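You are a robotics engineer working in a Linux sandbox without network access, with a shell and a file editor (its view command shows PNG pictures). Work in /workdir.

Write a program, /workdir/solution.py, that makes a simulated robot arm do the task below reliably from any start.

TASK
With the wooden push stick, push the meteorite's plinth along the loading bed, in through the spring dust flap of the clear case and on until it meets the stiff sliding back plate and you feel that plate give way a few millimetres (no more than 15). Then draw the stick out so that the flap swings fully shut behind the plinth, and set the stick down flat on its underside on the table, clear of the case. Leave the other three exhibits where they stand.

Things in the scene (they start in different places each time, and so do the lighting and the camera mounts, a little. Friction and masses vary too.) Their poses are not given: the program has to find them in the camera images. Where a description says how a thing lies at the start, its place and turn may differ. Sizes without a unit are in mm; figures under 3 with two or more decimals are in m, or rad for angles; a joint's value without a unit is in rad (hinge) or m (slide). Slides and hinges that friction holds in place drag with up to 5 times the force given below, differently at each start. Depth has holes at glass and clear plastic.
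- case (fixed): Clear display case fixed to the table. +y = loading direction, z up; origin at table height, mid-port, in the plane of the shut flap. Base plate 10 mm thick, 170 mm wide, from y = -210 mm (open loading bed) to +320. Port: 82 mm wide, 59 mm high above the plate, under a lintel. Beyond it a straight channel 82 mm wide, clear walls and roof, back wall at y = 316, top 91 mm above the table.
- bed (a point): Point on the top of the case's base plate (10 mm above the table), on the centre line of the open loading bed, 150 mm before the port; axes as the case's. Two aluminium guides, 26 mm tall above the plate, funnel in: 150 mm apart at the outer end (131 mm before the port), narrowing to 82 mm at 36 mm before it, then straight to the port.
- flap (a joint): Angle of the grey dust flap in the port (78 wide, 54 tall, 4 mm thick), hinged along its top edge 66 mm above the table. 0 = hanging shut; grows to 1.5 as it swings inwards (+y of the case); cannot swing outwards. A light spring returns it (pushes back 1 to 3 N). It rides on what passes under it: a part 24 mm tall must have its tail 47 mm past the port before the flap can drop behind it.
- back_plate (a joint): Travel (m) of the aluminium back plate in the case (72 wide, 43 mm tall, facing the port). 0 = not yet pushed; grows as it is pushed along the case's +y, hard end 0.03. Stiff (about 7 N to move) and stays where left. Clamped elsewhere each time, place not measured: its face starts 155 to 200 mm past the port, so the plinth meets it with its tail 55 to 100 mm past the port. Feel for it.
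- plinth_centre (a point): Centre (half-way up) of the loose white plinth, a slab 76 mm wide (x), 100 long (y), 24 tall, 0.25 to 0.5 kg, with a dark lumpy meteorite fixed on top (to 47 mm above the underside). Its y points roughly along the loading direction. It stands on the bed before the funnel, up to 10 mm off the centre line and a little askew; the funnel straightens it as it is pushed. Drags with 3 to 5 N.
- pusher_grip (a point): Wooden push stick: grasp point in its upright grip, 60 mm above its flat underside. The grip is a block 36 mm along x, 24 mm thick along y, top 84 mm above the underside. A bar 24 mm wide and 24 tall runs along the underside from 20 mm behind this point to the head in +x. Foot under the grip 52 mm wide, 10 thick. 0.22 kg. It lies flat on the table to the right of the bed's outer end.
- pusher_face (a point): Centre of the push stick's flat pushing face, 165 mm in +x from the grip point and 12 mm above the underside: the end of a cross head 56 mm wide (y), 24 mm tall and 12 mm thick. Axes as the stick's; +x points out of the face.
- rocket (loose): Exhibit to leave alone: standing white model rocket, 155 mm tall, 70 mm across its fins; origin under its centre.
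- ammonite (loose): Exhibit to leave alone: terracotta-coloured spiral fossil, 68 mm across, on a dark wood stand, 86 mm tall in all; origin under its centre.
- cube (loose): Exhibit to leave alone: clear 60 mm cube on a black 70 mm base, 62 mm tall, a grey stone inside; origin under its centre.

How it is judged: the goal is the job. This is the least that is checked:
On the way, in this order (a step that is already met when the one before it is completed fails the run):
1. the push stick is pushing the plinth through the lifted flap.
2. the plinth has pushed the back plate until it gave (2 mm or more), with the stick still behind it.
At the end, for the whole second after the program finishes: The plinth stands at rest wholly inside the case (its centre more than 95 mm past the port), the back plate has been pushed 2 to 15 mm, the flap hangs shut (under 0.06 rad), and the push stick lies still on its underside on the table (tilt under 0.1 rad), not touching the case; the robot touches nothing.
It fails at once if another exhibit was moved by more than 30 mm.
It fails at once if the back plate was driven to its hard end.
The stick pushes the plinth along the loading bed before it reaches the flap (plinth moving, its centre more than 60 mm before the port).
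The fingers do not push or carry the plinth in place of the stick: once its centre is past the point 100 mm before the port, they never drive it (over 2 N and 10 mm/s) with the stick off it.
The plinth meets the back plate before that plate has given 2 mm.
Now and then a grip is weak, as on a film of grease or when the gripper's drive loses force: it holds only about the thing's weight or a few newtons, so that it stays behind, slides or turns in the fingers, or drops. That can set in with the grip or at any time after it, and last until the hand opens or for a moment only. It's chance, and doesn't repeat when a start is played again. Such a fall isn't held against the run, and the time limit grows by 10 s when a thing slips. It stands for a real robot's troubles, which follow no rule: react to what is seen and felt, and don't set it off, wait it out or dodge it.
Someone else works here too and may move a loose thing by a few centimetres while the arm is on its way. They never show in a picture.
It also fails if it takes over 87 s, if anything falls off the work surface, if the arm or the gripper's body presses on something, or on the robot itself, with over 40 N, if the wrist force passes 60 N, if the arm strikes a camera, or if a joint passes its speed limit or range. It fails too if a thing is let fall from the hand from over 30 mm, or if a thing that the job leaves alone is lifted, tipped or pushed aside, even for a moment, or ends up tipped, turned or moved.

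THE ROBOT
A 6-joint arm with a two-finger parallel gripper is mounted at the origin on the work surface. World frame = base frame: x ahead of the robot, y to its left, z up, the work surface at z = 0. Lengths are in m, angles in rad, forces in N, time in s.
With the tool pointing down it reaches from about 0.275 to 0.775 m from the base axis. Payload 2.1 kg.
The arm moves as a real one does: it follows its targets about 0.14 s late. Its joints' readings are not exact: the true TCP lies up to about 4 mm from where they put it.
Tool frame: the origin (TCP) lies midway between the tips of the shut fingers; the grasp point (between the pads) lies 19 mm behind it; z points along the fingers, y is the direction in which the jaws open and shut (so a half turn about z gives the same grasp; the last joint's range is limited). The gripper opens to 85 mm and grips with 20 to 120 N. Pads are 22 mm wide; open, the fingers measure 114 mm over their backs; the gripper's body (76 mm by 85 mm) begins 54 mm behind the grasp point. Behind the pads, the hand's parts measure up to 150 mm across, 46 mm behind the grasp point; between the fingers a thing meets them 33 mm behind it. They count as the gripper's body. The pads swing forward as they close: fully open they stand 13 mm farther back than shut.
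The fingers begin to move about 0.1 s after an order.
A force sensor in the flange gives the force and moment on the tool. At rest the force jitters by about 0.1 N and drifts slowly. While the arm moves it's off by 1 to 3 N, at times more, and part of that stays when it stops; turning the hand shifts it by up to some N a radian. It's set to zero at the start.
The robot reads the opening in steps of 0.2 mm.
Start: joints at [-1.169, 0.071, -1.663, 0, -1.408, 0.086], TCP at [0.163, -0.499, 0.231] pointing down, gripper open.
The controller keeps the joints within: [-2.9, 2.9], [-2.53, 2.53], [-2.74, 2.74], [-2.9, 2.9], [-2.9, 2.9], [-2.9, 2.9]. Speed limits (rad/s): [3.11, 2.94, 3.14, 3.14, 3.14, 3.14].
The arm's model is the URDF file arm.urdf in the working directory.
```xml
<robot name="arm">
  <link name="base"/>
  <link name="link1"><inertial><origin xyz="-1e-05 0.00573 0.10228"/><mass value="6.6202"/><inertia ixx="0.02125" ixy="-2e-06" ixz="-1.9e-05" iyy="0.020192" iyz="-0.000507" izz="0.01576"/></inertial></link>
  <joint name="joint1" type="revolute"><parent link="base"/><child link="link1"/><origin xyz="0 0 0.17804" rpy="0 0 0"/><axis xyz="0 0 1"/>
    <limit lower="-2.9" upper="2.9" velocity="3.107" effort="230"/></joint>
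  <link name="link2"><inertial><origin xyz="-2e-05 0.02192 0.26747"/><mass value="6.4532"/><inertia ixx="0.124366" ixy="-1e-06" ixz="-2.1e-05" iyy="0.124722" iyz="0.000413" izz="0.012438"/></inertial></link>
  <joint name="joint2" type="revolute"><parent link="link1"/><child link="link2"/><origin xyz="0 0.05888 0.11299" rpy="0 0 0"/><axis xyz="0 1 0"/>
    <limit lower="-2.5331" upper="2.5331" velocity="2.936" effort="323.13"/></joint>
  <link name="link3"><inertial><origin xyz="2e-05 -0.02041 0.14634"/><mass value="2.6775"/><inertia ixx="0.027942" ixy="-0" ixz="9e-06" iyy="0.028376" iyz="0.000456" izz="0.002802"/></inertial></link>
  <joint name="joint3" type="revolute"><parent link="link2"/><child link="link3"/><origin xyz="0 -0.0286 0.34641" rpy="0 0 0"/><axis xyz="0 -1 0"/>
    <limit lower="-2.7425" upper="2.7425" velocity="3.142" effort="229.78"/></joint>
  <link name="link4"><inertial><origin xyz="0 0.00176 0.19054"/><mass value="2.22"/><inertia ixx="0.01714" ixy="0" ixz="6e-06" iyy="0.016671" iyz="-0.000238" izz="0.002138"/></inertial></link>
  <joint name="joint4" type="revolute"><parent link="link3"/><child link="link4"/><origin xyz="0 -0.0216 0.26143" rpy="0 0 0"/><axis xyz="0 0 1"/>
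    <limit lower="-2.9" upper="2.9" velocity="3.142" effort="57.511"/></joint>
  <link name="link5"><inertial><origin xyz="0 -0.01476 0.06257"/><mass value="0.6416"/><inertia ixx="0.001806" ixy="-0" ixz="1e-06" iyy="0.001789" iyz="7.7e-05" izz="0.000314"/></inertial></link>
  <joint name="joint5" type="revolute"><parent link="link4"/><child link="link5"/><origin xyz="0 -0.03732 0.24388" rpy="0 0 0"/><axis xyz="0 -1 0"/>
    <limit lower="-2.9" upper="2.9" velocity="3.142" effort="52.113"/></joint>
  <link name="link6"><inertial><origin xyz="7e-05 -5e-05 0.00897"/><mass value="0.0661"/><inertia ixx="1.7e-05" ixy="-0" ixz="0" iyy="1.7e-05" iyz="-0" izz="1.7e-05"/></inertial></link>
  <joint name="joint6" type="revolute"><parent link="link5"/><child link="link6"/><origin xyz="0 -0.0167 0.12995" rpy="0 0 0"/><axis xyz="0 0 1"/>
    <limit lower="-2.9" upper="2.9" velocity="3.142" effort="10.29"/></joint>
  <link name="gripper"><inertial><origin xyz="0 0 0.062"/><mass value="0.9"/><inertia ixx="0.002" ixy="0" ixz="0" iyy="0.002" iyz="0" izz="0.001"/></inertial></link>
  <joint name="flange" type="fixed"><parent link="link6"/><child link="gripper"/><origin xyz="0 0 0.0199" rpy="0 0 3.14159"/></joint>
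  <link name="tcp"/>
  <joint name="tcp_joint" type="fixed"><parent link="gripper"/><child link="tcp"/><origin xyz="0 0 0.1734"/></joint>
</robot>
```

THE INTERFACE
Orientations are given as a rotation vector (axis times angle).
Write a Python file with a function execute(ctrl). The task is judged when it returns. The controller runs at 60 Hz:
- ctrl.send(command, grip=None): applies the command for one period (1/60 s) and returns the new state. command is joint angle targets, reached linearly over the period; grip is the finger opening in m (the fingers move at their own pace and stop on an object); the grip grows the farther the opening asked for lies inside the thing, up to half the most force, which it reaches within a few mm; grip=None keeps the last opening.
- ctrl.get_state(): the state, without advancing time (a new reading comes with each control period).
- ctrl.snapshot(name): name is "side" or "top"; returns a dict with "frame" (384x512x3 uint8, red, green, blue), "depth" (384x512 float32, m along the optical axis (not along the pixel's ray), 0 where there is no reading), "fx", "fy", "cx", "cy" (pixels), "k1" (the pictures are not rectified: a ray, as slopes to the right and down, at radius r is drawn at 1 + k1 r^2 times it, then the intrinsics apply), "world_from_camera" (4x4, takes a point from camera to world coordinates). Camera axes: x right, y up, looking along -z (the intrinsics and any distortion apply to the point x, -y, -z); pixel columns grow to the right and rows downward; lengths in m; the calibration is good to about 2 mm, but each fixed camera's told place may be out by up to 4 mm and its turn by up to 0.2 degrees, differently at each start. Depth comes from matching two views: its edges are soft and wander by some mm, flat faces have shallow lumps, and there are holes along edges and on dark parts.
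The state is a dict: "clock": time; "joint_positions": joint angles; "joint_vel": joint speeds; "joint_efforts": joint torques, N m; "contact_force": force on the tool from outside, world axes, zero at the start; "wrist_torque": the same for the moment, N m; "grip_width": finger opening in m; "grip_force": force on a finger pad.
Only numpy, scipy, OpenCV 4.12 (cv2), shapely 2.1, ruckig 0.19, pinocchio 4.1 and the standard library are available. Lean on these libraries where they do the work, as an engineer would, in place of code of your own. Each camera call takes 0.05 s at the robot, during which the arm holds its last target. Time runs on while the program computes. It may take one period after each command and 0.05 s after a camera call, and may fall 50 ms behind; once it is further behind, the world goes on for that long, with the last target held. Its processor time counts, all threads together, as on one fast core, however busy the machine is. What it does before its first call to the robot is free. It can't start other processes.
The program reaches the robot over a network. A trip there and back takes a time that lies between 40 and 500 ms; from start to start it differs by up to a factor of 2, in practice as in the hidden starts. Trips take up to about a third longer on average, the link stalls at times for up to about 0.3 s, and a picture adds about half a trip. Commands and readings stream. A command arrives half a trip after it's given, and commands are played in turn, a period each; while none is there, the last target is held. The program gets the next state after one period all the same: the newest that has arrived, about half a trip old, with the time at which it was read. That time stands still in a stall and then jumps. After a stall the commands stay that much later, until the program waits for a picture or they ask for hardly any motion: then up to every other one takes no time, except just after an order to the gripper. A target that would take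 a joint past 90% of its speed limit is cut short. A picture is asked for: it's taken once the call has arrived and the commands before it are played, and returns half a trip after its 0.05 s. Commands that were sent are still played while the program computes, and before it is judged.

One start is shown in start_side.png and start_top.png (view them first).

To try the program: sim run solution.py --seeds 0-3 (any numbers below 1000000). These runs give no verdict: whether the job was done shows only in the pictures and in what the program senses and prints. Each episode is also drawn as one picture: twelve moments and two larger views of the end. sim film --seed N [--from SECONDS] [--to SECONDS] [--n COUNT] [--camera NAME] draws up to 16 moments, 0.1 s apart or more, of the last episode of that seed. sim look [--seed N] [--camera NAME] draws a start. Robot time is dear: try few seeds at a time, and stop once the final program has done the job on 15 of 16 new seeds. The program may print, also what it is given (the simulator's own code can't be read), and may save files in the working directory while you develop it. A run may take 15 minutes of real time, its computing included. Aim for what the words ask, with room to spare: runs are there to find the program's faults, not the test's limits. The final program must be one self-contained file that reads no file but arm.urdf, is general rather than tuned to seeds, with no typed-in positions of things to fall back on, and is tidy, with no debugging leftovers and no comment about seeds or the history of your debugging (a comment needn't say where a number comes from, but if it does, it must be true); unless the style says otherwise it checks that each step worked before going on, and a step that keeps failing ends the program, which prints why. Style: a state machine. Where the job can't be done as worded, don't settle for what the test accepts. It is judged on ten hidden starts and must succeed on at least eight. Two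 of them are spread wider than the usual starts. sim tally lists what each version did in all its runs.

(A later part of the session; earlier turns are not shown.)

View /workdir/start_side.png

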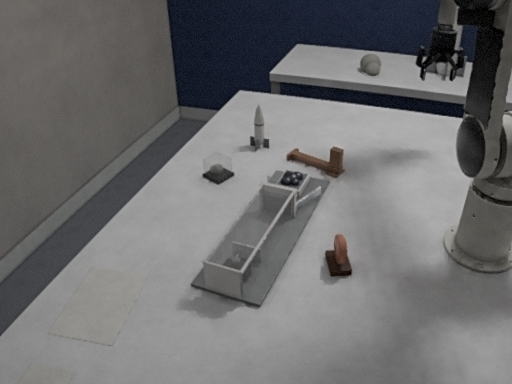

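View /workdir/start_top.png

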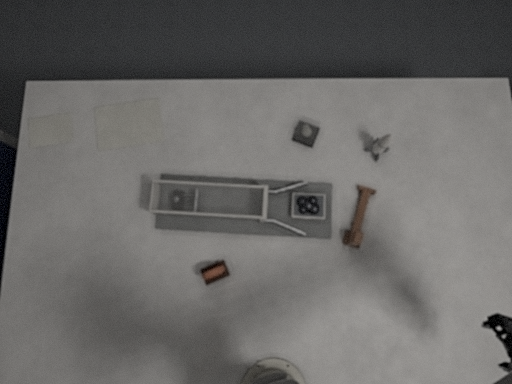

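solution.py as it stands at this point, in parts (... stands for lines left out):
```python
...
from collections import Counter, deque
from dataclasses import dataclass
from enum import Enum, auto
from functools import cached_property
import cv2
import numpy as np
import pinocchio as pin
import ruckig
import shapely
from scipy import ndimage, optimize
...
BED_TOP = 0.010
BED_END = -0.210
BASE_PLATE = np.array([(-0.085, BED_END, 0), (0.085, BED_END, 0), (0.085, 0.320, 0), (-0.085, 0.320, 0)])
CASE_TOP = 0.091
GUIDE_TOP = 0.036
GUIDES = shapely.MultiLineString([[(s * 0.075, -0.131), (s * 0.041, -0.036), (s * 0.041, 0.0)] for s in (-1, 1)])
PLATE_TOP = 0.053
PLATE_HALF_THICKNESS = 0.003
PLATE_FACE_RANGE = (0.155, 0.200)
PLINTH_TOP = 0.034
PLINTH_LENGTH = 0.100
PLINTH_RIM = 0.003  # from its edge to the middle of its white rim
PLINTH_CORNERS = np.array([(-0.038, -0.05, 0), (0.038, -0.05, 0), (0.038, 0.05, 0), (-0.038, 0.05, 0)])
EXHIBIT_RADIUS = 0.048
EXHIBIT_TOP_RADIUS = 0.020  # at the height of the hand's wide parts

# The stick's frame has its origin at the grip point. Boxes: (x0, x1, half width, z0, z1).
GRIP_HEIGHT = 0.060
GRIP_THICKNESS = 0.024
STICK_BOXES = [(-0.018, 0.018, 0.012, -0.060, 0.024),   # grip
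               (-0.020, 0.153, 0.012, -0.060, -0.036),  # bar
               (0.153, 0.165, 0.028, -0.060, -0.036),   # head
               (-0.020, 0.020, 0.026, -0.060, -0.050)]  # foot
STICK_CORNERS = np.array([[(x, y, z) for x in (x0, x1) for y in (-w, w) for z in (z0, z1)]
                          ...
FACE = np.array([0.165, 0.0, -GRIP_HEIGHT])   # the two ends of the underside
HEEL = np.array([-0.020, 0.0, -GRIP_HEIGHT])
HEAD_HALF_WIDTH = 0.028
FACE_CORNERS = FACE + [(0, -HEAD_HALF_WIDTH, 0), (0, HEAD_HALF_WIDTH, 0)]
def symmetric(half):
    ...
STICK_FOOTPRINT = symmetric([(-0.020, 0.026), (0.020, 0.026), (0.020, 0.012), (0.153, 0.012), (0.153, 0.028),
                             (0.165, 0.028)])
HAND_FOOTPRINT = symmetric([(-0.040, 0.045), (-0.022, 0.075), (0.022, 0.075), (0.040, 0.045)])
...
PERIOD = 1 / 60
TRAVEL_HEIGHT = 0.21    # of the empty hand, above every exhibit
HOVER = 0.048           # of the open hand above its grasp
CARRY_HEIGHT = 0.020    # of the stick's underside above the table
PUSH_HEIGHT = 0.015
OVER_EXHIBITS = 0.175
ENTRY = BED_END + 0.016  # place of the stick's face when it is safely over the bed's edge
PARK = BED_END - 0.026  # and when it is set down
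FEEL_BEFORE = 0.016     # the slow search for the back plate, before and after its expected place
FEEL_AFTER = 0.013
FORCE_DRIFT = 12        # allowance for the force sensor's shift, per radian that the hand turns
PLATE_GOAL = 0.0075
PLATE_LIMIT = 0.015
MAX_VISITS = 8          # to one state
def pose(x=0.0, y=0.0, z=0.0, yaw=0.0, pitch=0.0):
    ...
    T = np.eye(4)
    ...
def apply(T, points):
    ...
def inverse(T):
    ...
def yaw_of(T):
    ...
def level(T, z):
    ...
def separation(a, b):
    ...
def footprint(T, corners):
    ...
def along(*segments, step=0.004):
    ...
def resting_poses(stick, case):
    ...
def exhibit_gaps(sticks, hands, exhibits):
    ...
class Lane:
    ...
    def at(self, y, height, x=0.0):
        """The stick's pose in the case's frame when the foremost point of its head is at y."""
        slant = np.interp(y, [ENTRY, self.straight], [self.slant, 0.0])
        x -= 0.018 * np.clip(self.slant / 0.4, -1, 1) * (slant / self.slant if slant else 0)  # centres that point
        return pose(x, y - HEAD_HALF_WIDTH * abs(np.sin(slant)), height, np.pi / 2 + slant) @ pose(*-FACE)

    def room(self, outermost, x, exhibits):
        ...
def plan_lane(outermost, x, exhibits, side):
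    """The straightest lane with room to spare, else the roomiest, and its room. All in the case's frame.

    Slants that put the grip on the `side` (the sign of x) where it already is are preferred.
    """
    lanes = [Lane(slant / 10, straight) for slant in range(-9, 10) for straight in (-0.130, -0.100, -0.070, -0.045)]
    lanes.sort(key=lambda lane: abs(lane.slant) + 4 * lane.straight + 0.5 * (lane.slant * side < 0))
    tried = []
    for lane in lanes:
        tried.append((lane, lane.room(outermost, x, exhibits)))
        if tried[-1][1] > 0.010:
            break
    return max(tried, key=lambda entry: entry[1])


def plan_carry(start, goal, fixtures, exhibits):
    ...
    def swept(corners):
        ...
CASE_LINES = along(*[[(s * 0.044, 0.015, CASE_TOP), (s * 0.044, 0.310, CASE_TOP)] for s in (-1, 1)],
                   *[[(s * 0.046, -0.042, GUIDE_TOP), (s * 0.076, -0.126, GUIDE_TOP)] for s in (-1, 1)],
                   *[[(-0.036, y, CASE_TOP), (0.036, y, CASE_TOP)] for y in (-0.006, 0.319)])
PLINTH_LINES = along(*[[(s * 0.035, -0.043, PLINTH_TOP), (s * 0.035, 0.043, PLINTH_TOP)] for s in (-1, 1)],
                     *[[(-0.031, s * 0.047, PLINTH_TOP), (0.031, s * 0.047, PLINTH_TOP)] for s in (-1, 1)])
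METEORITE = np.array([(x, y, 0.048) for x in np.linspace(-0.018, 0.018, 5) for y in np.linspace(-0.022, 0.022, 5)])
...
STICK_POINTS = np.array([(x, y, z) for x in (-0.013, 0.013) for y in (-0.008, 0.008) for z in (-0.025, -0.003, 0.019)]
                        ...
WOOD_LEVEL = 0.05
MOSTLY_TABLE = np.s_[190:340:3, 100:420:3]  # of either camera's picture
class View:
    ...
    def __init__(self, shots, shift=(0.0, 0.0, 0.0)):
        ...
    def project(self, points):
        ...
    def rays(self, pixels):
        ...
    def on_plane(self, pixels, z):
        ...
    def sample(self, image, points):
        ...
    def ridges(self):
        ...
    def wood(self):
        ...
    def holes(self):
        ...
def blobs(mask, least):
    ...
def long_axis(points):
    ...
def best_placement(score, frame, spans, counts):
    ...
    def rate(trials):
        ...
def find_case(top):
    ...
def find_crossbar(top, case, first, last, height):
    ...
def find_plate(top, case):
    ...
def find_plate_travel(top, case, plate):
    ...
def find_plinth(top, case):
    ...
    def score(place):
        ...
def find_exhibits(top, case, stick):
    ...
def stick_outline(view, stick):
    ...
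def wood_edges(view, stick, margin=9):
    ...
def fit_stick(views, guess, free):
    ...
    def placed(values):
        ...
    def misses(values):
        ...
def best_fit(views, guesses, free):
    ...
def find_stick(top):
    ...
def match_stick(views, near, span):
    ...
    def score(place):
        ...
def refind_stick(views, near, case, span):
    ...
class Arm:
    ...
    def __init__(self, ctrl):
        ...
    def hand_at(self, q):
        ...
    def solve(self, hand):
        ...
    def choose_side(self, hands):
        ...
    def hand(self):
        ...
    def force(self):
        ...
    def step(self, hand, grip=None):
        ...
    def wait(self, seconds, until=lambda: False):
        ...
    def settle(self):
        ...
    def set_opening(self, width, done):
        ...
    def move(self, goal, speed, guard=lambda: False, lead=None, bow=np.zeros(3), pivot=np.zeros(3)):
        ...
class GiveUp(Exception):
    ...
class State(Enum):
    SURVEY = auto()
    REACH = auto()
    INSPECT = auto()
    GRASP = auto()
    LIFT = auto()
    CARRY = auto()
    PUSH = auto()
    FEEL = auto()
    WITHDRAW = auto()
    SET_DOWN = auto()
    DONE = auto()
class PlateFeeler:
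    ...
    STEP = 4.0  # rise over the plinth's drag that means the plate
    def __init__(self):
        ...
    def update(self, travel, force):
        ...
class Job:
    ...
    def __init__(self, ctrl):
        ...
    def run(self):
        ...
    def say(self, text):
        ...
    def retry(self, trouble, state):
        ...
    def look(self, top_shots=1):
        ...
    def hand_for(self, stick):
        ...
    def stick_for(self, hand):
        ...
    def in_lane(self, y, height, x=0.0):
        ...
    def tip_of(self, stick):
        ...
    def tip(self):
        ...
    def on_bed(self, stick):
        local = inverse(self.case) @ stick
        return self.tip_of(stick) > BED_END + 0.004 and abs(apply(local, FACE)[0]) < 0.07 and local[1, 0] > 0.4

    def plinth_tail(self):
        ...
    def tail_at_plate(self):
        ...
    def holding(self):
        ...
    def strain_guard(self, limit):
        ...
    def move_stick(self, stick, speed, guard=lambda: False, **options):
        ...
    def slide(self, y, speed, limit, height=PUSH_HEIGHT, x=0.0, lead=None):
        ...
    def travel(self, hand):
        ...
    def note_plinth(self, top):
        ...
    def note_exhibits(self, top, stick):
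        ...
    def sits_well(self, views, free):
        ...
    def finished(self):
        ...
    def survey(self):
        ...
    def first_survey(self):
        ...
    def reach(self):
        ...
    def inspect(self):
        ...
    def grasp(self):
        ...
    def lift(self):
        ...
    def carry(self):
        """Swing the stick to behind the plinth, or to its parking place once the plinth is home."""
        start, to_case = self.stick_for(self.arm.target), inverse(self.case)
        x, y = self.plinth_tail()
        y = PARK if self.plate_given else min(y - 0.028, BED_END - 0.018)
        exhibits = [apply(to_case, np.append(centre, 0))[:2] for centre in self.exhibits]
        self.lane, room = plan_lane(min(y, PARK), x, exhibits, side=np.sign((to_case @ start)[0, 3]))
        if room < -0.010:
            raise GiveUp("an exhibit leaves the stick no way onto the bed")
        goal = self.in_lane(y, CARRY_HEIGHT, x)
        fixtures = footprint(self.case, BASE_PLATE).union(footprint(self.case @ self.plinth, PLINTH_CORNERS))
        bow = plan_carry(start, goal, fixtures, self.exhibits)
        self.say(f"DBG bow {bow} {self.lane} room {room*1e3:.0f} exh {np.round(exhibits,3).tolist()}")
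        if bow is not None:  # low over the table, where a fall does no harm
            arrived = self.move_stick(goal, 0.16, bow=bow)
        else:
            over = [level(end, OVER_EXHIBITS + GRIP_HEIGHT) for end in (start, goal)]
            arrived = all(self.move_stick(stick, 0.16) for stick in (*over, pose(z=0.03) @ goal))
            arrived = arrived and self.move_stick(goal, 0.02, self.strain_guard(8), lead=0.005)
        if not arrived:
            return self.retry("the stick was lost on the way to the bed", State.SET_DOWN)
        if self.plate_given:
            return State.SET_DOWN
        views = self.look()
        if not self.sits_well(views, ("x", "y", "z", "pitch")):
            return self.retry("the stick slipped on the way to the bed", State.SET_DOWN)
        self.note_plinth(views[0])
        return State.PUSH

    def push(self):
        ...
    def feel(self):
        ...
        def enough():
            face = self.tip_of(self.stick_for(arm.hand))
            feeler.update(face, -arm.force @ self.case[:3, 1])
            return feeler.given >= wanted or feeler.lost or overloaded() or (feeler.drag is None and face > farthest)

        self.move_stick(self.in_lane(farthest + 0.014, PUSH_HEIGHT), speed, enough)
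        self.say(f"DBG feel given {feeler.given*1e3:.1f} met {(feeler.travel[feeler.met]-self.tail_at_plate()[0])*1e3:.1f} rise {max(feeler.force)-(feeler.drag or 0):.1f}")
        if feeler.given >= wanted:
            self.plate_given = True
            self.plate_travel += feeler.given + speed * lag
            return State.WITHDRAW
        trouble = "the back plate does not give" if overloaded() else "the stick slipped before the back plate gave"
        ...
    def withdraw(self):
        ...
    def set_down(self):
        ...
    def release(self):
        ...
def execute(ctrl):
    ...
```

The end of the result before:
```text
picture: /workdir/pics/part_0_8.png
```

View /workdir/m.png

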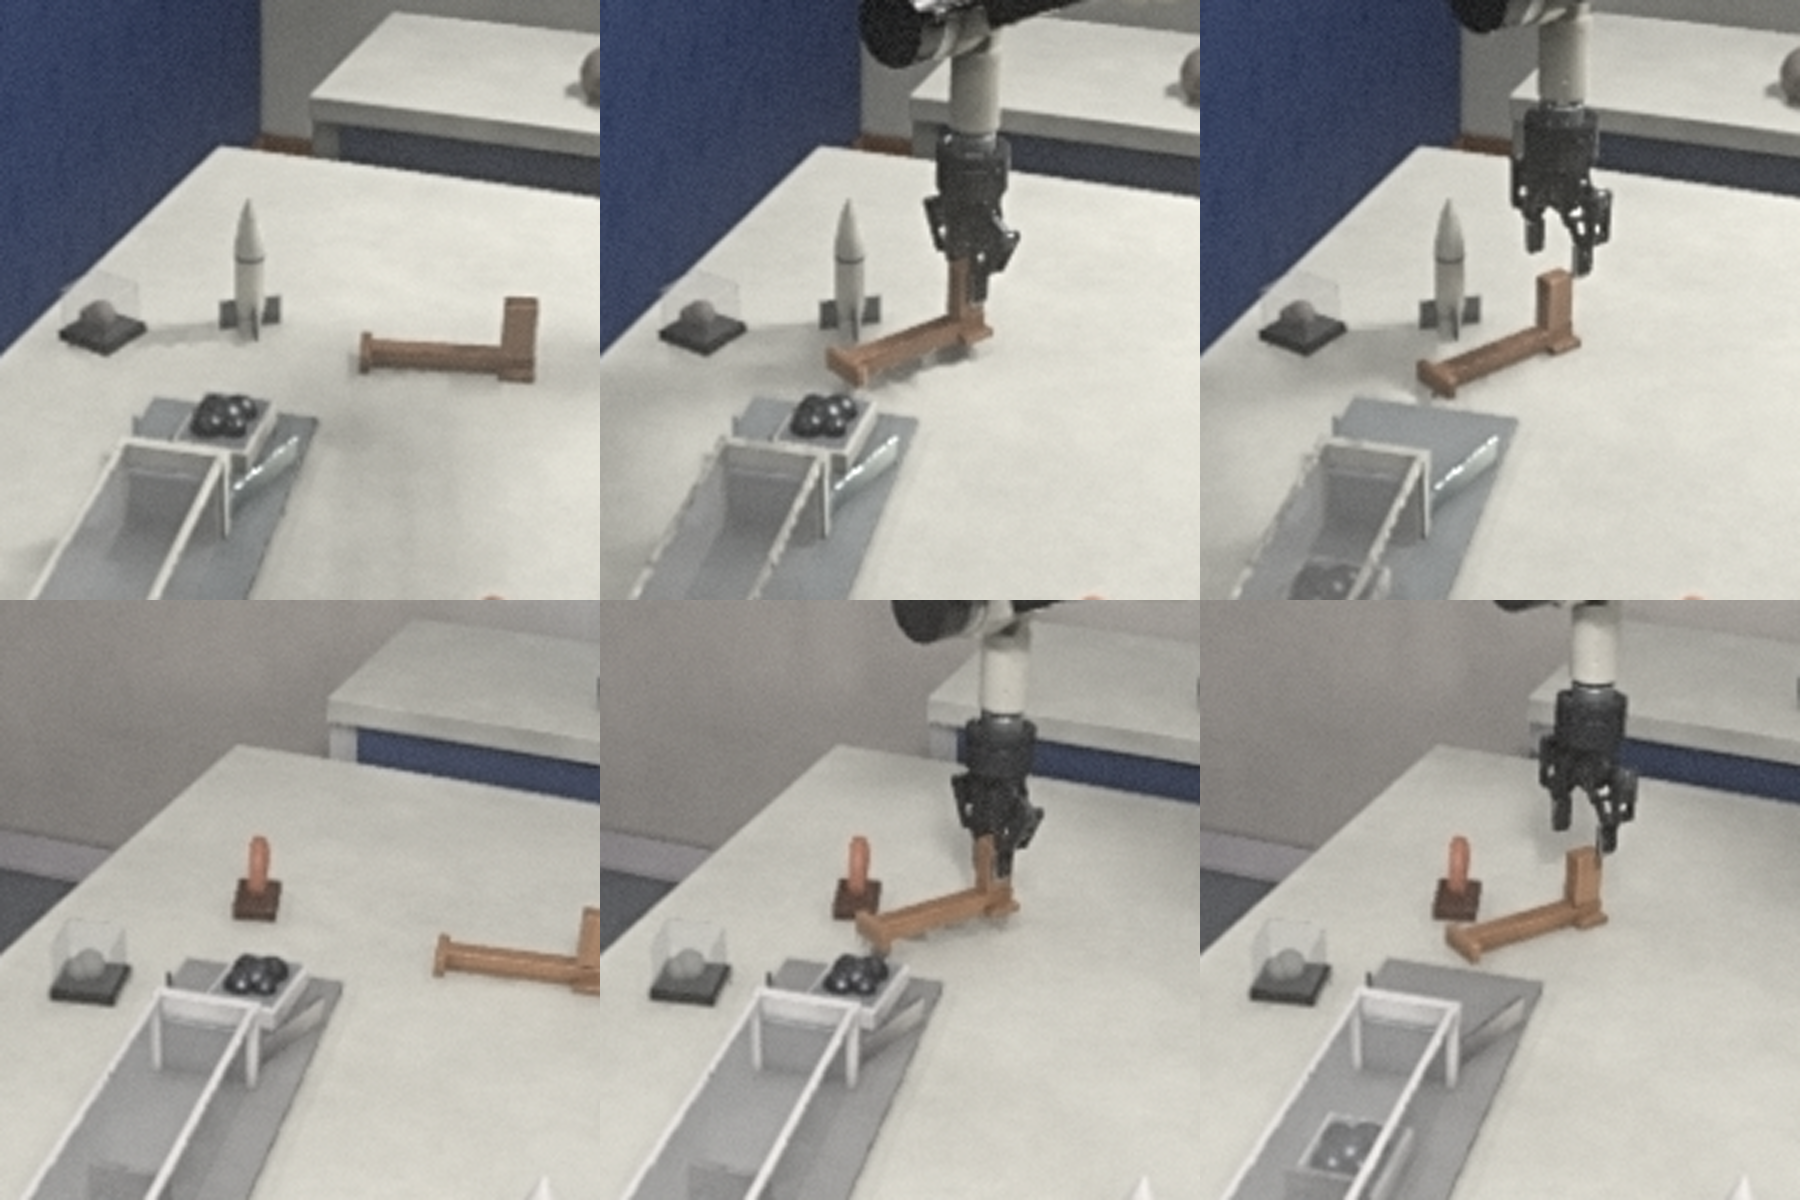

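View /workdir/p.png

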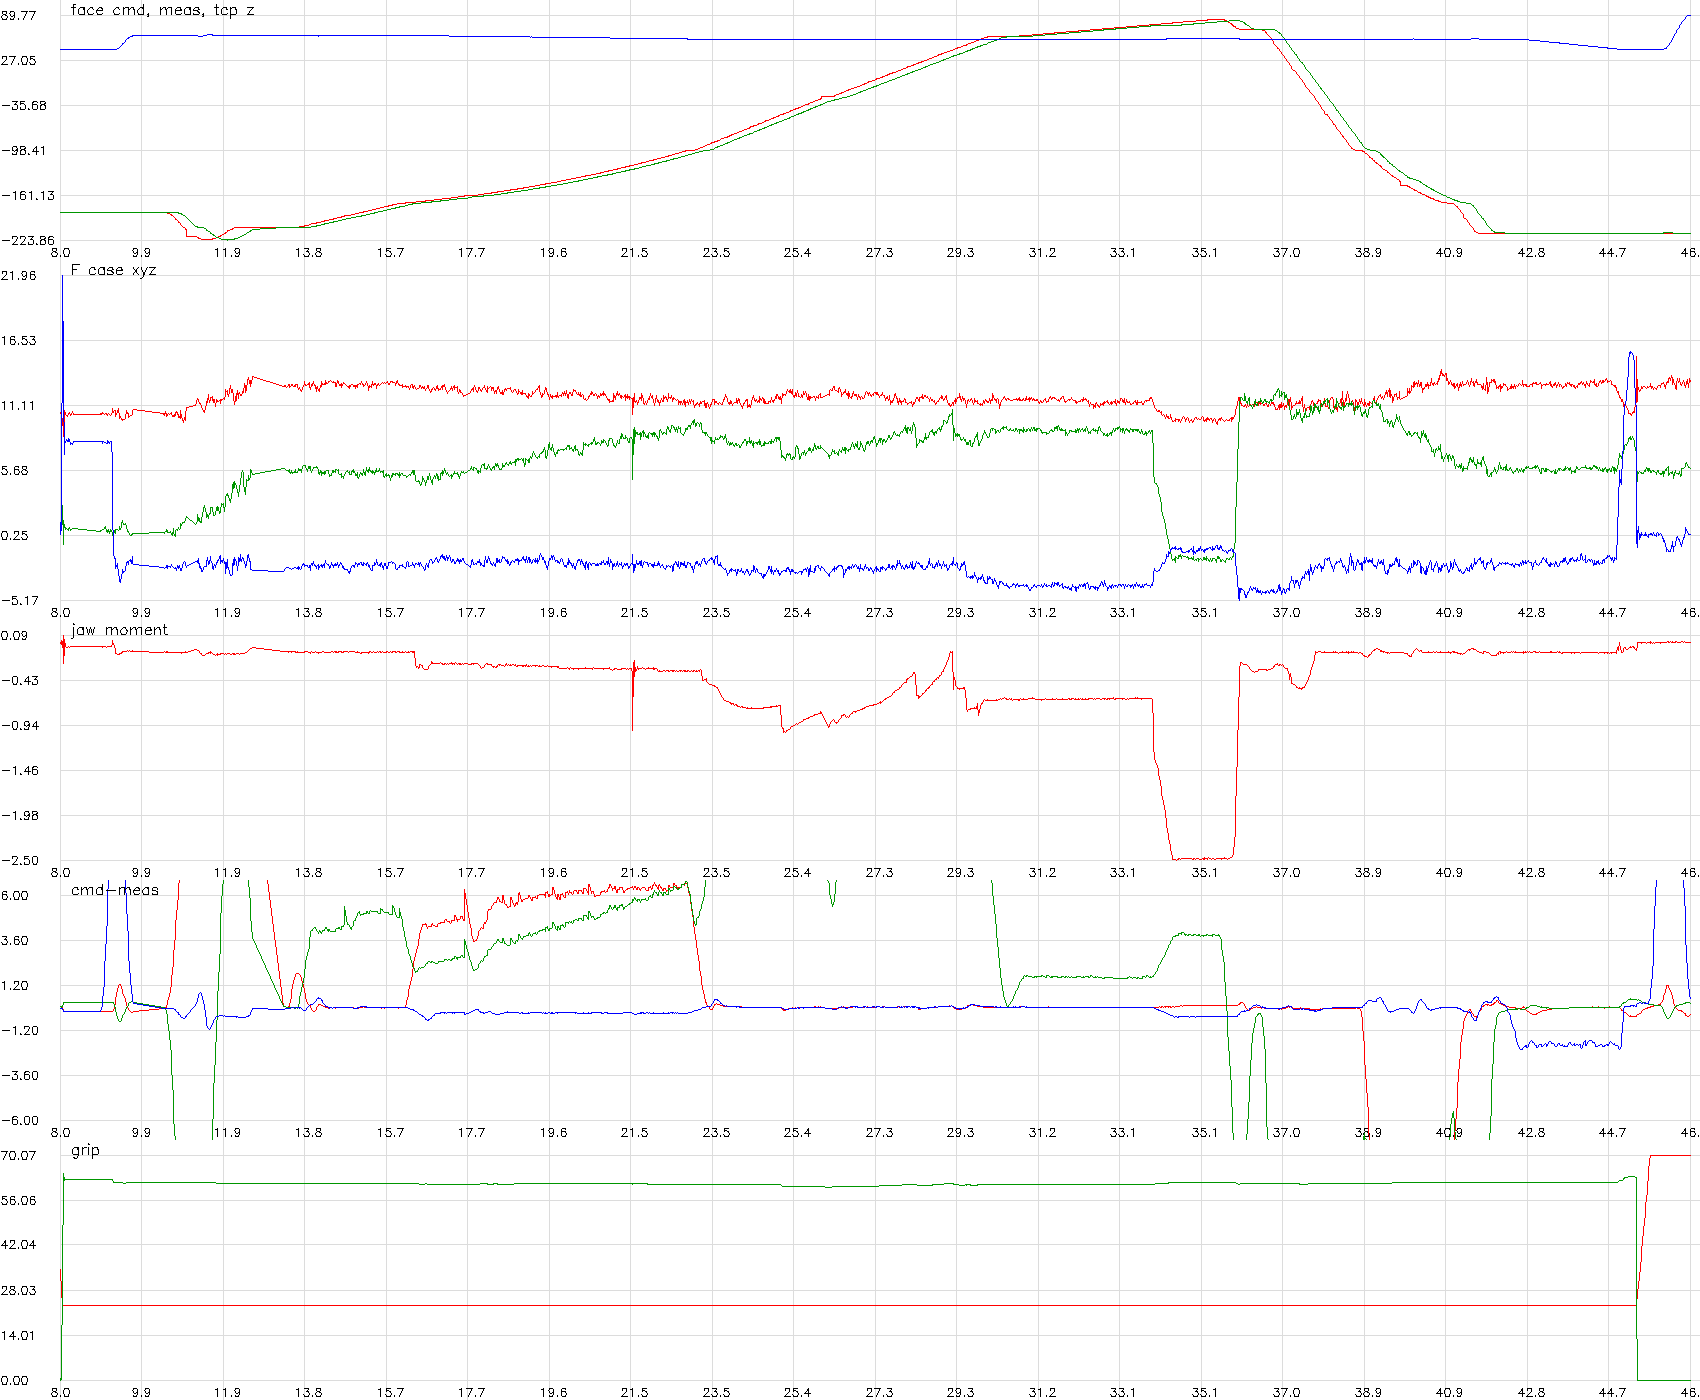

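```bash
cd /workdir; python3 - <<'E'
s=open('solution.py').read()
def rep(a,b):
    global s
    assert s.count(a)==1,(s.count(a),a); s=s.replace(a,b)
rep("for slant in range(-9, 10)","for slant in range(-11, 12)")
rep("local[1, 0] > 0.4","local[1, 0] > 0.3")
rep("EXHIBIT_TOP_RADIUS = 0.020","EXHIBIT_TOP_RADIUS = 0.018")
open('solution.py','w').write(s)
E
(cat solution.py; echo "FAULTS=[('push',-.16,1.8),('withdraw',-.16,.5)]"; cat inj.py rec.py) > dev.py; sim run dev.py --seeds 8 | grep -v "DBG bar"
(cat solution.py; cat <<'E'
plan_carry_=plan_carry; calls=[]
def plan_carry(*a):
    calls.append(1); return None if len(calls)==1 else plan_carry_(*a)
feel_=Job.feel
def feel(self):
    Job.feel=feel_; self.plinth=pose(y=.12); self.plate_given=True; self.plate_travel=.0075; return State.WITHDRAW
Job.feel=feel
E
cat rec.py) > dev.py; sim run dev.py --seeds 12
```

```text
seed 8: ran (58.96 s, 0.24 s of it while the program computed)
  peaks (forces smoothed over 0.04 s; joint_speed as a share of its limit): {'wrist_N': 18.46, 'joint_speed': 0.31}; upsets: ['pusher was moved 16 mm at 3.4 s']
  printed:
      0.0 s  SURVEY
      0.2 s  DBG plate 0.17400000000000002 exh [[0.936, -0.258], [0.87, -0.233], [0.712, -0.296], [0.349, 0.185]]
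      0.2 s  REACH
      3.6 s  INSPECT
      3.9 s  DBG inspect 0.87 moved 16.5 plinth [  -8.75665155 -143.95829625]
      3.9 s  REACH
      5.0 s  INSPECT
      5.2 s  DBG inspect 0.75 moved 1.6 plinth [  -8.75665155 -143.95829625]
      5.2 s  GRASP
      8.2 s  DBG hold seen 0.62 ahead 0.1 aside -3.0 droop -0.0
      8.2 s  LIFT
      9.6 s  DBG hold seen 0.60 ahead -0.2 aside -0.0 droop -1.6
      9.6 s  CARRY
      9.6 s  DBG bow [-0.03 -0.03  0.  ] Lane(slant=-0.6, straight=-0.07) room 11 exh [[0.25, -0.361], [0.188, -0.336], [0.022, -0.381], [-0.287, 0.133]]
     12.4 s  DBG hold seen 0.65 ahead -0.9 aside 2.6 droop -0.7
     12.4 s  PUSH
    INJECT ('push', -0.16, 1.8) -0.16
     20.1 s  the stick slipped during the push
     20.1 s  SET_DOWN
     22.1 s  SURVEY
     24.9 s  DBG refind 0.82 -158.69639300693413 travel 0.0
     24.9 s  REACH
     28.4 s  GRASP
     30.8 s  LIFT
     32.1 s  PUSH
     42.6 s  FEEL
     48.3 s  DBG feel given 5.3 met 0.8 rise 10.7
     48.3 s  WITHDRAW
    INJECT ('withdraw', -0.16, 0.5) -0.16
     54.0 s  SET_DOWN
     56.3 s  INSPECT
     56.6 s  DBG inspect 0.85 moved 16.3 plinth [  0. 124.]
     56.6 s  done: plinth in the case, back plate pushed 5.8 mm, stick on the table
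    rec 334883
seed 8 drawn, picture: /workdir/pics/film_26_8.png
1 run
seed 12: ran (73.79 s, 0.28 s of it while the program computed)
  peaks (forces smoothed over 0.04 s; joint_speed as a share of its limit): {'wrist_N': 21.24, 'joint_speed': 0.35}
  printed:
      0.0 s  SURVEY
    DBG bar 0.9 0.17
      0.2 s  DBG plate 0.167 exh [[0.935, -0.128], [0.938, 0.425], [0.735, -0.28], [0.729, -0.051], [0.302, 0.209]]
      0.2 s  REACH
      3.3 s  INSPECT
      3.5 s  DBG inspect 0.62 moved 0.5 plinth [   7.32256465 -135.16348147]
      3.5 s  GRASP
      6.1 s  DBG hold seen 0.50 ahead -1.2 aside 2.1 droop -0.0
      6.1 s  LIFT
      7.3 s  DBG hold seen 0.62 ahead 0.3 aside 0.0 droop -0.8
      7.3 s  CARRY
      7.3 s  DBG bow None Lane(slant=0.0, straight=-0.13) room 44 exh [[0.418, -0.237], [0.356, 0.312], [0.237, -0.412], [0.204, -0.185], [-0.251, 0.023]]
     15.2 s  DBG hold seen 0.57 ahead 1.2 aside 1.8 droop 0.7
     15.2 s  PUSH
     28.8 s  FEEL
     28.8 s  WITHDRAW
     33.2 s  SET_DOWN
     37.5 s  INSPECT
    DBG bar 0.61 0.052500000000000005
     37.8 s  the camera does not confirm that the back plate gave
     37.8 s  DBG inspect 0.73 moved 15.6 plinth [  0. 120.]
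     37.8 s  GRASP
     40.4 s  DBG hold seen 0.60 ahead -0.4 aside 0.3 droop -0.0
     40.4 s  LIFT
     41.5 s  DBG hold seen 0.54 ahead -2.9 aside -0.0 droop 3.6
    DBG bar 0.61 0.052500000000000005
     41.5 s  CARRY
     41.5 s  DBG bow [ 0.   -0.03  0.  ] Lane(slant=0.0, straight=-0.13) room 44 exh [[0.418, -0.237], [0.362, 0.293], [0.238, -0.414], [0.204, -0.185], [-0.25, 0.025]]
     43.0 s  DBG hold seen 0.58 ahead 0.4 aside 0.2 droop 1.8
    DBG bar 0.62 0.052250000000000005
     43.0 s  PUSH
     56.7 s  FEEL
     62.2 s  DBG feel given 5.3 met 0.8 rise 13.1
     62.2 s  WITHDRAW
     67.0 s  SET_DOWN
     71.5 s  INSPECT
    DBG bar 0.74 0.07600000000000003
     71.8 s  DBG inspect 0.72 moved 15.2 plinth [  0. 117.]
     71.8 s  done: plinth in the case, back plate pushed 6.0 mm, stick on the table
    rec 323945
seed 12 drawn, picture: /workdir/pics/film_27_12.png
1 run
```

```bash
cd /workdir; cp solution.py dbg_solution.py; sed -i '/DBG/d' solution.py; python3 - <<'E'
s=open('solution.py').read()
def rep(a,b):
    global s
    assert s.count(a)==1,(s.count(a),a); s=s.replace(a,b)
rep('''            self.plate_travel += feeler.given + speed * lag
''','''            self.plate_travel += feeler.given + speed * lag
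            self.say(f"felt the back plate give under {max(feeler.force) - feeler.drag:.0f} N")
''')
rep('''        if bow is not None:  # low''','''        if self.lane.slant:
            self.say(f"entering at a slant of {self.lane.slant:.1f} rad to pass an exhibit")
        if bow is not None:  # low''')
rep('''        slant = np.interp(y, [ENTRY, self.straight], [self.slant, 0.0])
        x -= 0.018 * np.clip(self.slant / 0.4, -1, 1) * (slant / self.slant if slant else 0)  # centres that point
''','''        share = np.interp(y, [ENTRY, self.straight], [1.0, 0.0])
        slant = share * self.slant
        x -= share * 0.018 * np.clip(self.slant / 0.4, -1, 1)  # brings the leading corner near the plinth's middle
''')
open('solution.py','w').write(s)
E
awk 'length>120{print FILENAME": "FNR": "length}' solution.py; sed -n '1,75p;520,860p' solution.py
```

```text
"""Push the meteorite's plinth into the display case with the push stick.

A state machine (class Job). The usual course is
    SURVEY, REACH, INSPECT, GRASP, LIFT, CARRY, PUSH, FEEL, WITHDRAW, SET_DOWN, INSPECT, DONE.
Whenever the stick is seen or felt to have slipped it is set down, found again and gripped anew.
Lengths are in m, angles in rad, forces in N. Poses are 4x4 matrices.
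"""
from collections import Counter, deque
from dataclasses import dataclass
from enum import Enum, auto
from functools import cached_property

import cv2
import numpy as np
import pinocchio as pin
import ruckig
import shapely
from scipy import ndimage, optimize

cv2.setNumThreads(1)

# ---------------------------------------------------------------- the things
BED_TOP = 0.010
BED_END = -0.210
BASE_PLATE = np.array([(-0.085, BED_END, 0), (0.085, BED_END, 0), (0.085, 0.320, 0), (-0.085, 0.320, 0)])
CASE_TOP = 0.091
GUIDE_TOP = 0.036
GUIDES = shapely.MultiLineString([[(s * 0.075, -0.131), (s * 0.041, -0.036), (s * 0.041, 0.0)] for s in (-1, 1)])
PLATE_TOP = 0.053
PLATE_HALF_THICKNESS = 0.003
PLATE_FACE_RANGE = (0.155, 0.200)
PLINTH_TOP = 0.034
PLINTH_LENGTH = 0.100
PLINTH_RIM = 0.003  # from its edge to the middle of its white rim
PLINTH_CORNERS = np.array([(-0.038, -0.05, 0), (0.038, -0.05, 0), (0.038, 0.05, 0), (-0.038, 0.05, 0)])
EXHIBIT_RADIUS = 0.048
EXHIBIT_TOP_RADIUS = 0.018  # at the height of the hand's wide parts

# The stick's frame has its origin at the grip point. Boxes: (x0, x1, half width, z0, z1).
GRIP_HEIGHT = 0.060
GRIP_THICKNESS = 0.024
STICK_BOXES = [(-0.018, 0.018, 0.012, -0.060, 0.024),   # grip
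               (-0.020, 0.153, 0.012, -0.060, -0.036),  # bar
               (0.153, 0.165, 0.028, -0.060, -0.036),   # head
               (-0.020, 0.020, 0.026, -0.060, -0.050)]  # foot
STICK_CORNERS = np.array([[(x, y, z) for x in (x0, x1) for y in (-w, w) for z in (z0, z1)]
                          for x0, x1, w, z0, z1 in STICK_BOXES])
FACE = np.array([0.165, 0.0, -GRIP_HEIGHT])   # the two ends of the underside
HEEL = np.array([-0.020, 0.0, -GRIP_HEIGHT])
HEAD_HALF_WIDTH = 0.028
FACE_CORNERS = FACE + [(0, -HEAD_HALF_WIDTH, 0), (0, HEAD_HALF_WIDTH, 0)]


def symmetric(half):
    return np.array([(x, y, 0) for x, y in half] + [(x, -y, 0) for x, y in reversed(half)])


STICK_FOOTPRINT = symmetric([(-0.020, 0.026), (0.020, 0.026), (0.020, 0.012), (0.153, 0.012), (0.153, 0.028),
                             (0.165, 0.028)])
HAND_FOOTPRINT = symmetric([(-0.040, 0.045), (-0.022, 0.075), (0.022, 0.075), (0.040, 0.045)])

# ---------------------------------------------------------------- the plan
PERIOD = 1 / 60
TRAVEL_HEIGHT = 0.21    # of the empty hand, above every exhibit
HOVER = 0.048           # of the open hand above its grasp
CARRY_HEIGHT = 0.020    # of the stick's underside above the table
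PUSH_HEIGHT = 0.015
OVER_EXHIBITS = 0.175
ENTRY = BED_END + 0.016  # place of the stick's face when it is safely over the bed's edge
PARK = BED_END - 0.026  # and when it is set down
FEEL_BEFORE = 0.016     # the slow search for the back plate, before and after its expected place
FEEL_AFTER = 0.013
FORCE_DRIFT = 12        # allowance for the force sensor's shift, per radian that the hand turns
PLATE_GOAL = 0.0075
PLATE_LIMIT = 0.015
        self.step(self.target, width)
        return self.wait(2.0, done)

    def move(self, goal, speed, guard=lambda: False, lead=None, bow=np.zeros(3), pivot=np.zeros(3)):
        """Move the hand to `goal`, its point `pivot` on a line bowed by `bow`. False if `guard` trips or it sticks.

        With `lead`, the target stays within that distance of the hand as last read, which bounds the force
        of a contact however late the readings are; a stop then takes the target back to the hand.
        """
        start, goal = self.target @ pose(*pivot), goal @ pose(*pivot)
        shift = (goal - start)[:3, 3]
        turn = pin.log3(start[:3, :3].T @ goal[:3, :3])
        length = max(np.linalg.norm(shift) + 2 * np.linalg.norm(bow), 0.22 * np.linalg.norm(turn), 1e-5)
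        generator, plan, out = ruckig.Ruckig(1, PERIOD), ruckig.InputParameter(1), ruckig.OutputParameter(1)
        plan.max_velocity, plan.max_acceleration, plan.max_jerk = [speed], [0.7], [6.0]
        plan.target_position = [length]
        periods_left = (3 + 4 * length / speed) / PERIOD
        stopped = False
        while True:
            periods_left -= 1
            reached = length * ((apply(self.hand, pivot) - start[:3, 3]) @ shift) / max(shift @ shift, 1e-10)
            if not stopped and (guard() or periods_left < 0):
                stopped = True
                plan.max_acceleration, plan.max_jerk = [1.5], [30.0]
                if lead is None:
                    plan.control_interface = ruckig.ControlInterface.Velocity
                else:
                    plan.target_position, plan.max_velocity = [min(reached, plan.current_position[0])], [0.08]
            elif not stopped and lead is not None:
                plan.target_position = [min(length, reached + lead)]
            finished = generator.update(plan, out) != ruckig.Result.Working
            out.pass_to_input(plan)
            share = out.new_position[0] / length
            hand = np.eye(4)
            hand[:3, :3] = start[:3, :3] @ pin.exp3(turn * share)
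            hand[:3, 3] = start[:3, 3] + shift * share + bow * np.sin(np.pi * share)
            self.step(hand @ pose(*-pivot))
            if finished and (stopped or share > 1 - 1e-6):
                return not stopped


# ---------------------------------------------------------------- the job
class GiveUp(Exception):
    """The job cannot go on; the message says why."""


class State(Enum):
    SURVEY = auto()
    REACH = auto()
    INSPECT = auto()
    GRASP = auto()
    LIFT = auto()
    CARRY = auto()
    PUSH = auto()
    FEEL = auto()
    WITHDRAW = auto()
    SET_DOWN = auto()
    DONE = auto()


class PlateFeeler:
    """Tells from the pushing force and the face's travel when the back plate is met and how far it has given."""

    STEP = 4.0  # rise over the plinth's drag that means the plate

    def __init__(self):
        self.travel, self.force = [], []
        self.drag = None  # known once the plate is met
        self.met = 0      # index of the sample at which it was
        self.given = 0.0
        self.lost = False

    def update(self, travel, force):
        self.travel.append(travel)
        self.force.append(force)
        travels, forces = np.array(self.travel), np.array(self.force)
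        if self.drag is None:
            before = forces[(travels > travel - 0.008) & (travels < travel - 0.002)]
            if len(before) >= 10 and force > np.median(before) + self.STEP:
                self.drag, self.met = np.median(before), len(forces) - 1
            return
        # While the force still climbs, the arm and the grip are bending; once it levels off, the plate slides.
        rise = forces[self.met:] - self.drag
        if rise[-1] > max(0.5 * self.STEP, 0.4 * rise.max()):
            self.given = travel - travels[self.met + np.argmax(rise > 0.8 * rise.max())]
        elif self.given < 0.001:
            self.drag, self.given = None, 0.0
        else:
            self.lost = True


class Job:
    """One method per state; each returns the next state. Things are placed in the top camera's world frame."""

    def __init__(self, ctrl):
        self.ctrl = ctrl
        self.arm = Arm(ctrl)
        self.case = self.stick = None
        self.plinth = None             # in the case's frame
        self.plate = None              # where its face started, along the case
        self.exhibits = []
        self.side_shift = np.zeros(3)  # makes the side camera agree with the top one
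        self.offset = np.zeros(3)      # from the top camera's world to the arm's
        self.slack = 0.0               # how far ahead of its nominal place the stick sits in the fingers
        self.lane = Lane()
        self.plate_travel = 0.0
        self.plate_given = False
        self.blocked = False
        self.trouble = "nothing known"

    def run(self):
        state, visits = State.SURVEY, Counter()
        while state is not State.DONE:
            visits[state] += 1
            if visits[state] > (2 if state is State.INSPECT else 1) * MAX_VISITS:
                raise GiveUp(f"{state.name} was tried too often; the last trouble: {self.trouble}")
            self.say(state.name)
            state = getattr(self, state.name.lower())()
        if self.plate_travel > PLATE_LIMIT:
            raise GiveUp(f"the back plate went too far: {1000 * self.plate_travel:.1f} mm")
        self.say(f"done: plinth in the case, back plate pushed {1000 * self.plate_travel:.1f} mm, stick on the table")

    # ---- helpers
    def say(self, text):
        print(f"{self.arm.state['clock']:5.1f} s  {text}")

    def retry(self, trouble, state):
        self.trouble = trouble
        self.say(trouble)
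        return state

    def look(self, top_shots=1):
        self.arm.wait(0.25)
        return (View([self.ctrl.snapshot("top") for _ in range(top_shots)]),
                View([self.ctrl.snapshot("side")], self.side_shift))

    def hand_for(self, stick):
        return pose(*self.offset) @ stick @ pose(x=-self.slack)

    def stick_for(self, hand):
        return pose(*-self.offset) @ hand @ pose(x=self.slack)

    def in_lane(self, y, height, x=0.0):
        return self.case @ self.lane.at(y, height, x)

    def tip_of(self, stick):
        """How far along the case the foremost point of the stick's head is."""
        return apply(inverse(self.case) @ stick, FACE_CORNERS)[:, 1].max()

    def tip(self):
        return self.tip_of(self.stick_for(self.arm.target))

    def on_bed(self, stick):
        local = inverse(self.case) @ stick
        return self.tip_of(stick) > BED_END + 0.004 and abs(apply(local, FACE)[0]) < 0.07 and local[1, 0] > 0.3

    def plinth_tail(self):
        """Where the head is to meet the plinth: (x, y) in the case's frame."""
        x, y, _ = apply(self.plinth, [0, -PLINTH_LENGTH / 2, 0])
        return np.clip(x, -0.025, 0.025), y

    def tail_at_plate(self):
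        """The least and the most that the plinth's tail can be past the port when it meets the plate."""
        faces = PLATE_FACE_RANGE if self.plate is None else [self.plate] * 2
        return np.array(faces) + self.plate_travel - PLINTH_LENGTH

    def holding(self):
        state = self.arm.state
        return abs(state["grip_width"] - GRIP_THICKNESS) < 0.003 and state["grip_force"] > 15

    def strain_guard(self, limit):
        """Trips when the force departs from what it is now by more than `limit`."""
        zero = self.arm.force
        return lambda: np.linalg.norm(self.arm.force - zero) > limit

    def move_stick(self, stick, speed, guard=lambda: False, **options):
        return self.arm.move(self.hand_for(stick), speed, lambda: guard() or not self.holding(), **options)

    def slide(self, y, speed, limit, height=PUSH_HEIGHT, x=0.0, lead=None):
        """Move the stick along the lane. False if it is lost or the force changes by more than `limit`."""
        goal = self.in_lane(y, height, x)
        turn = abs(yaw_of(inverse(self.arm.target) @ goal))
        return self.move_stick(goal, speed, self.strain_guard(limit + FORCE_DRIFT * turn), lead=lead, pivot=FACE)

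    def travel(self, hand):
        """Take the empty hand up, across and down to `hand`."""
        arm = self.arm
        if np.linalg.norm((hand - arm.target)[:2, 3]) > 0.06:
            arm.move(level(arm.target, max(arm.target[2, 3], TRAVEL_HEIGHT)), 0.3)
            arm.move(level(hand, TRAVEL_HEIGHT), 0.4)
        arm.move(hand, 0.2)

    def note_plinth(self, top):
        """Update the plinth's pose on the bed or, once it is inside, how far it has pushed the back plate."""
        if self.plinth[1, 3] < 0:
            plinth = find_plinth(top, self.case)
            self.plinth = self.plinth if plinth is None else plinth
            return
        travel = None if self.plate is None else find_plate_travel(top, self.case, self.plate)
        if travel is not None:
            self.plate_travel = travel
            # A give that was felt needs less proof from the camera than one that was not.
            self.plate_given = travel > (0.003 if self.plate_given else 0.005)

    def note_exhibits(self, top, stick):
        """Follow the known exhibits, should one have been moved. New blobs are the fringe of the arm overhead."""
        seen = find_exhibits(top, self.case, stick)
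        for i, known in enumerate(self.exhibits):
            nearest = min(seen, key=lambda centre: np.linalg.norm(centre - known), default=known)
            if np.linalg.norm(nearest - known) < 0.06:
                self.exhibits[i] = nearest

    def sits_well(self, views, free):
        """Check by sight that the held stick has not drooped or slid, and learn from its face where it really is."""
        expected = self.stick_for(self.arm.target)
        guesses = [expected]
        if "pitch" in free:
            guesses.append(expected @ pose(pitch=CARRY_HEIGHT / FACE[0]))
        stick, seen = best_fit(views, guesses, free)
        ahead, aside, up = apply(inverse(expected) @ stick, FACE) - FACE
        if seen < 0.25 or abs(aside) > 0.02 or up < -0.007 or abs(self.slack + ahead) > 0.014:
            return False
        self.offset -= aside * expected[:3, 1]
        self.slack += ahead
        return True

    def finished(self):
        """Whether the plinth is home and the stick lies on the table clear of the case."""
        gap = footprint(self.stick, STICK_FOOTPRINT).distance(footprint(self.case, BASE_PLATE))
        return self.plate_given and gap > 0.010

    # ---- states
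    def survey(self):
        """Look at everything, with the arm out of the top camera's way."""
        if self.stick is None:
            return self.first_survey()
        bearing = np.arctan2(self.stick[1, 3], self.stick[0, 3]) - 0.65
        self.travel(pose(0.5 * np.cos(bearing), 0.5 * np.sin(bearing), TRAVEL_HEIGHT, yaw_of(self.stick) - 0.65))
        views = self.look(top_shots=2)
        self.note_plinth(views[0])
        stick, seen = refind_stick(views, self.stick, self.case, span=0.11)
        if seen < (0.2 if self.on_bed(stick) else 0.5):
            stick = find_stick(views[0])
        if stick is None:
            return self.retry("the stick is not seen lying on its underside", State.SURVEY)
        self.stick = stick
        return State.DONE if self.finished() else State.REACH

    def first_survey(self):
        top, side = self.look(top_shots=2)
        self.case = find_case(top)
        if self.case is None:
            return self.retry("the case is not seen", State.SURVEY)
        self.plinth, stick = find_plinth(top, self.case), find_stick(top)
        if self.plinth is None or stick is None:
            return self.retry(f"the {'stick' if stick is None else 'plinth'} is not seen", State.SURVEY)
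        self.stick, self.plate = stick, find_plate(top, self.case)
        self.exhibits = find_exhibits(top, self.case, stick)
        from_side, seen = fit_stick([side], stick, ("x", "y", "yaw"))
        if seen > 0.5:
            disagreement, sight = (stick - from_side)[:3, 3], stick[:3, 3] - side.origin
            self.side_shift = disagreement - sight * (disagreement @ sight) / (sight @ sight)
            self.offset = -0.3 * disagreement  # the truth lies between them, nearer the top camera
        self.arm.choose_side([stick, self.in_lane(BED_END, PUSH_HEIGHT)])
        return State.REACH

    def reach(self):
        """Bring the open hand just above the grip."""
        self.slack = 0.0
        self.arm.step(self.arm.target, 0.070 if self.on_bed(self.stick) else 0.085)
        self.travel(self.hand_for(self.stick) @ pose(z=HOVER))
        return State.GRASP if self.on_bed(self.stick) else State.INSPECT  # on the bed the arm hides the stick

    def inspect(self):
        """From just above the stick: is the job done, and if not, is the stick under the hand?"""
        views = self.look(top_shots=2 if self.plate_given else 1)
        if self.plate_given:
            self.note_plinth(views[0])
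            if not self.plate_given:
                self.say("the camera does not confirm that the back plate gave")
        stick, seen = refind_stick(views, self.stick, self.case, span=0.065)
        as_expected = separation(stick, level(self.stick, GRIP_HEIGHT)) < 0.008
        if seen < (0.3 if as_expected else 0.45):
            return self.retry("the stick is not seen under the hand", State.SURVEY)
        self.stick = stick
        if self.finished():
            return State.DONE
        above = self.hand_for(stick) @ pose(z=HOVER)
        return State.GRASP if separation(above, self.arm.target) < 0.010 else State.REACH

    def grasp(self):
        arm, hand = self.arm, self.hand_for(self.stick)
        arm.settle()
        zero = arm.force
        if not arm.move(hand, 0.05, lambda: arm.force[2] - zero[2] > 8, lead=0.02):
            arm.move(arm.target @ pose(z=HOVER), 0.1)
            return self.retry("the fingers met something on the way down", State.SURVEY)
        if not arm.set_opening(0.0, self.holding):
            return self.retry("the fingers have no firm hold of the grip", State.SET_DOWN)
        if not self.on_bed(self.stick) and not self.sits_well(self.look(), ("x", "y")):
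            return self.retry("the grip is not in the middle of the fingers", State.SET_DOWN)
        return State.LIFT

    def lift(self):
        if self.on_bed(self.stick):
            self.arm.wait(0.15)
            if not self.slide(self.tip() - 0.003, 0.025, limit=30):
                return self.retry("the stick slipped or caught as it was lifted off the bed", State.SET_DOWN)
            return State.WITHDRAW if self.plate_given else State.PUSH
        stick = level(self.stick_for(self.arm.target), GRIP_HEIGHT + CARRY_HEIGHT)
        if not self.move_stick(stick, 0.06):
            return self.retry("the stick was lost as it was lifted", State.SET_DOWN)
        views = self.look()
        if not self.sits_well(views, ("x", "z", "pitch")):
            return self.retry("the stick slipped as it was lifted", State.SET_DOWN)
        self.note_plinth(views[0])
        self.note_exhibits(views[0], stick)
        return State.CARRY

    def carry(self):
        """Swing the stick to behind the plinth, or to its parking place once the plinth is home."""
        start, to_case = self.stick_for(self.arm.target), inverse(self.case)
        x, y = self.plinth_tail()
        y = PARK if self.plate_given else min(y - 0.028, BED_END - 0.018)
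        exhibits = [apply(to_case, np.append(centre, 0))[:2] for centre in self.exhibits]
        self.lane, room = plan_lane(min(y, PARK), x, exhibits, side=np.sign((to_case @ start)[0, 3]))
        if room < -0.010:
            raise GiveUp("an exhibit leaves the stick no way onto the bed")
        goal = self.in_lane(y, CARRY_HEIGHT, x)
        fixtures = footprint(self.case, BASE_PLATE).union(footprint(self.case @ self.plinth, PLINTH_CORNERS))
        bow = plan_carry(start, goal, fixtures, self.exhibits)
        if self.lane.slant:
            self.say(f"entering at a slant of {self.lane.slant:.1f} rad to pass an exhibit")
        if bow is not None:  # low over the table, where a fall does no harm
            arrived = self.move_stick(goal, 0.16, bow=bow)
        else:
            over = [level(end, OVER_EXHIBITS + GRIP_HEIGHT) for end in (start, goal)]
            arrived = all(self.move_stick(stick, 0.16) for stick in (*over, pose(z=0.03) @ goal))
            arrived = arrived and self.move_stick(goal, 0.02, self.strain_guard(8), lead=0.005)
        if not arrived:
            return self.retry("the stick was lost on the way to the bed", State.SET_DOWN)
```

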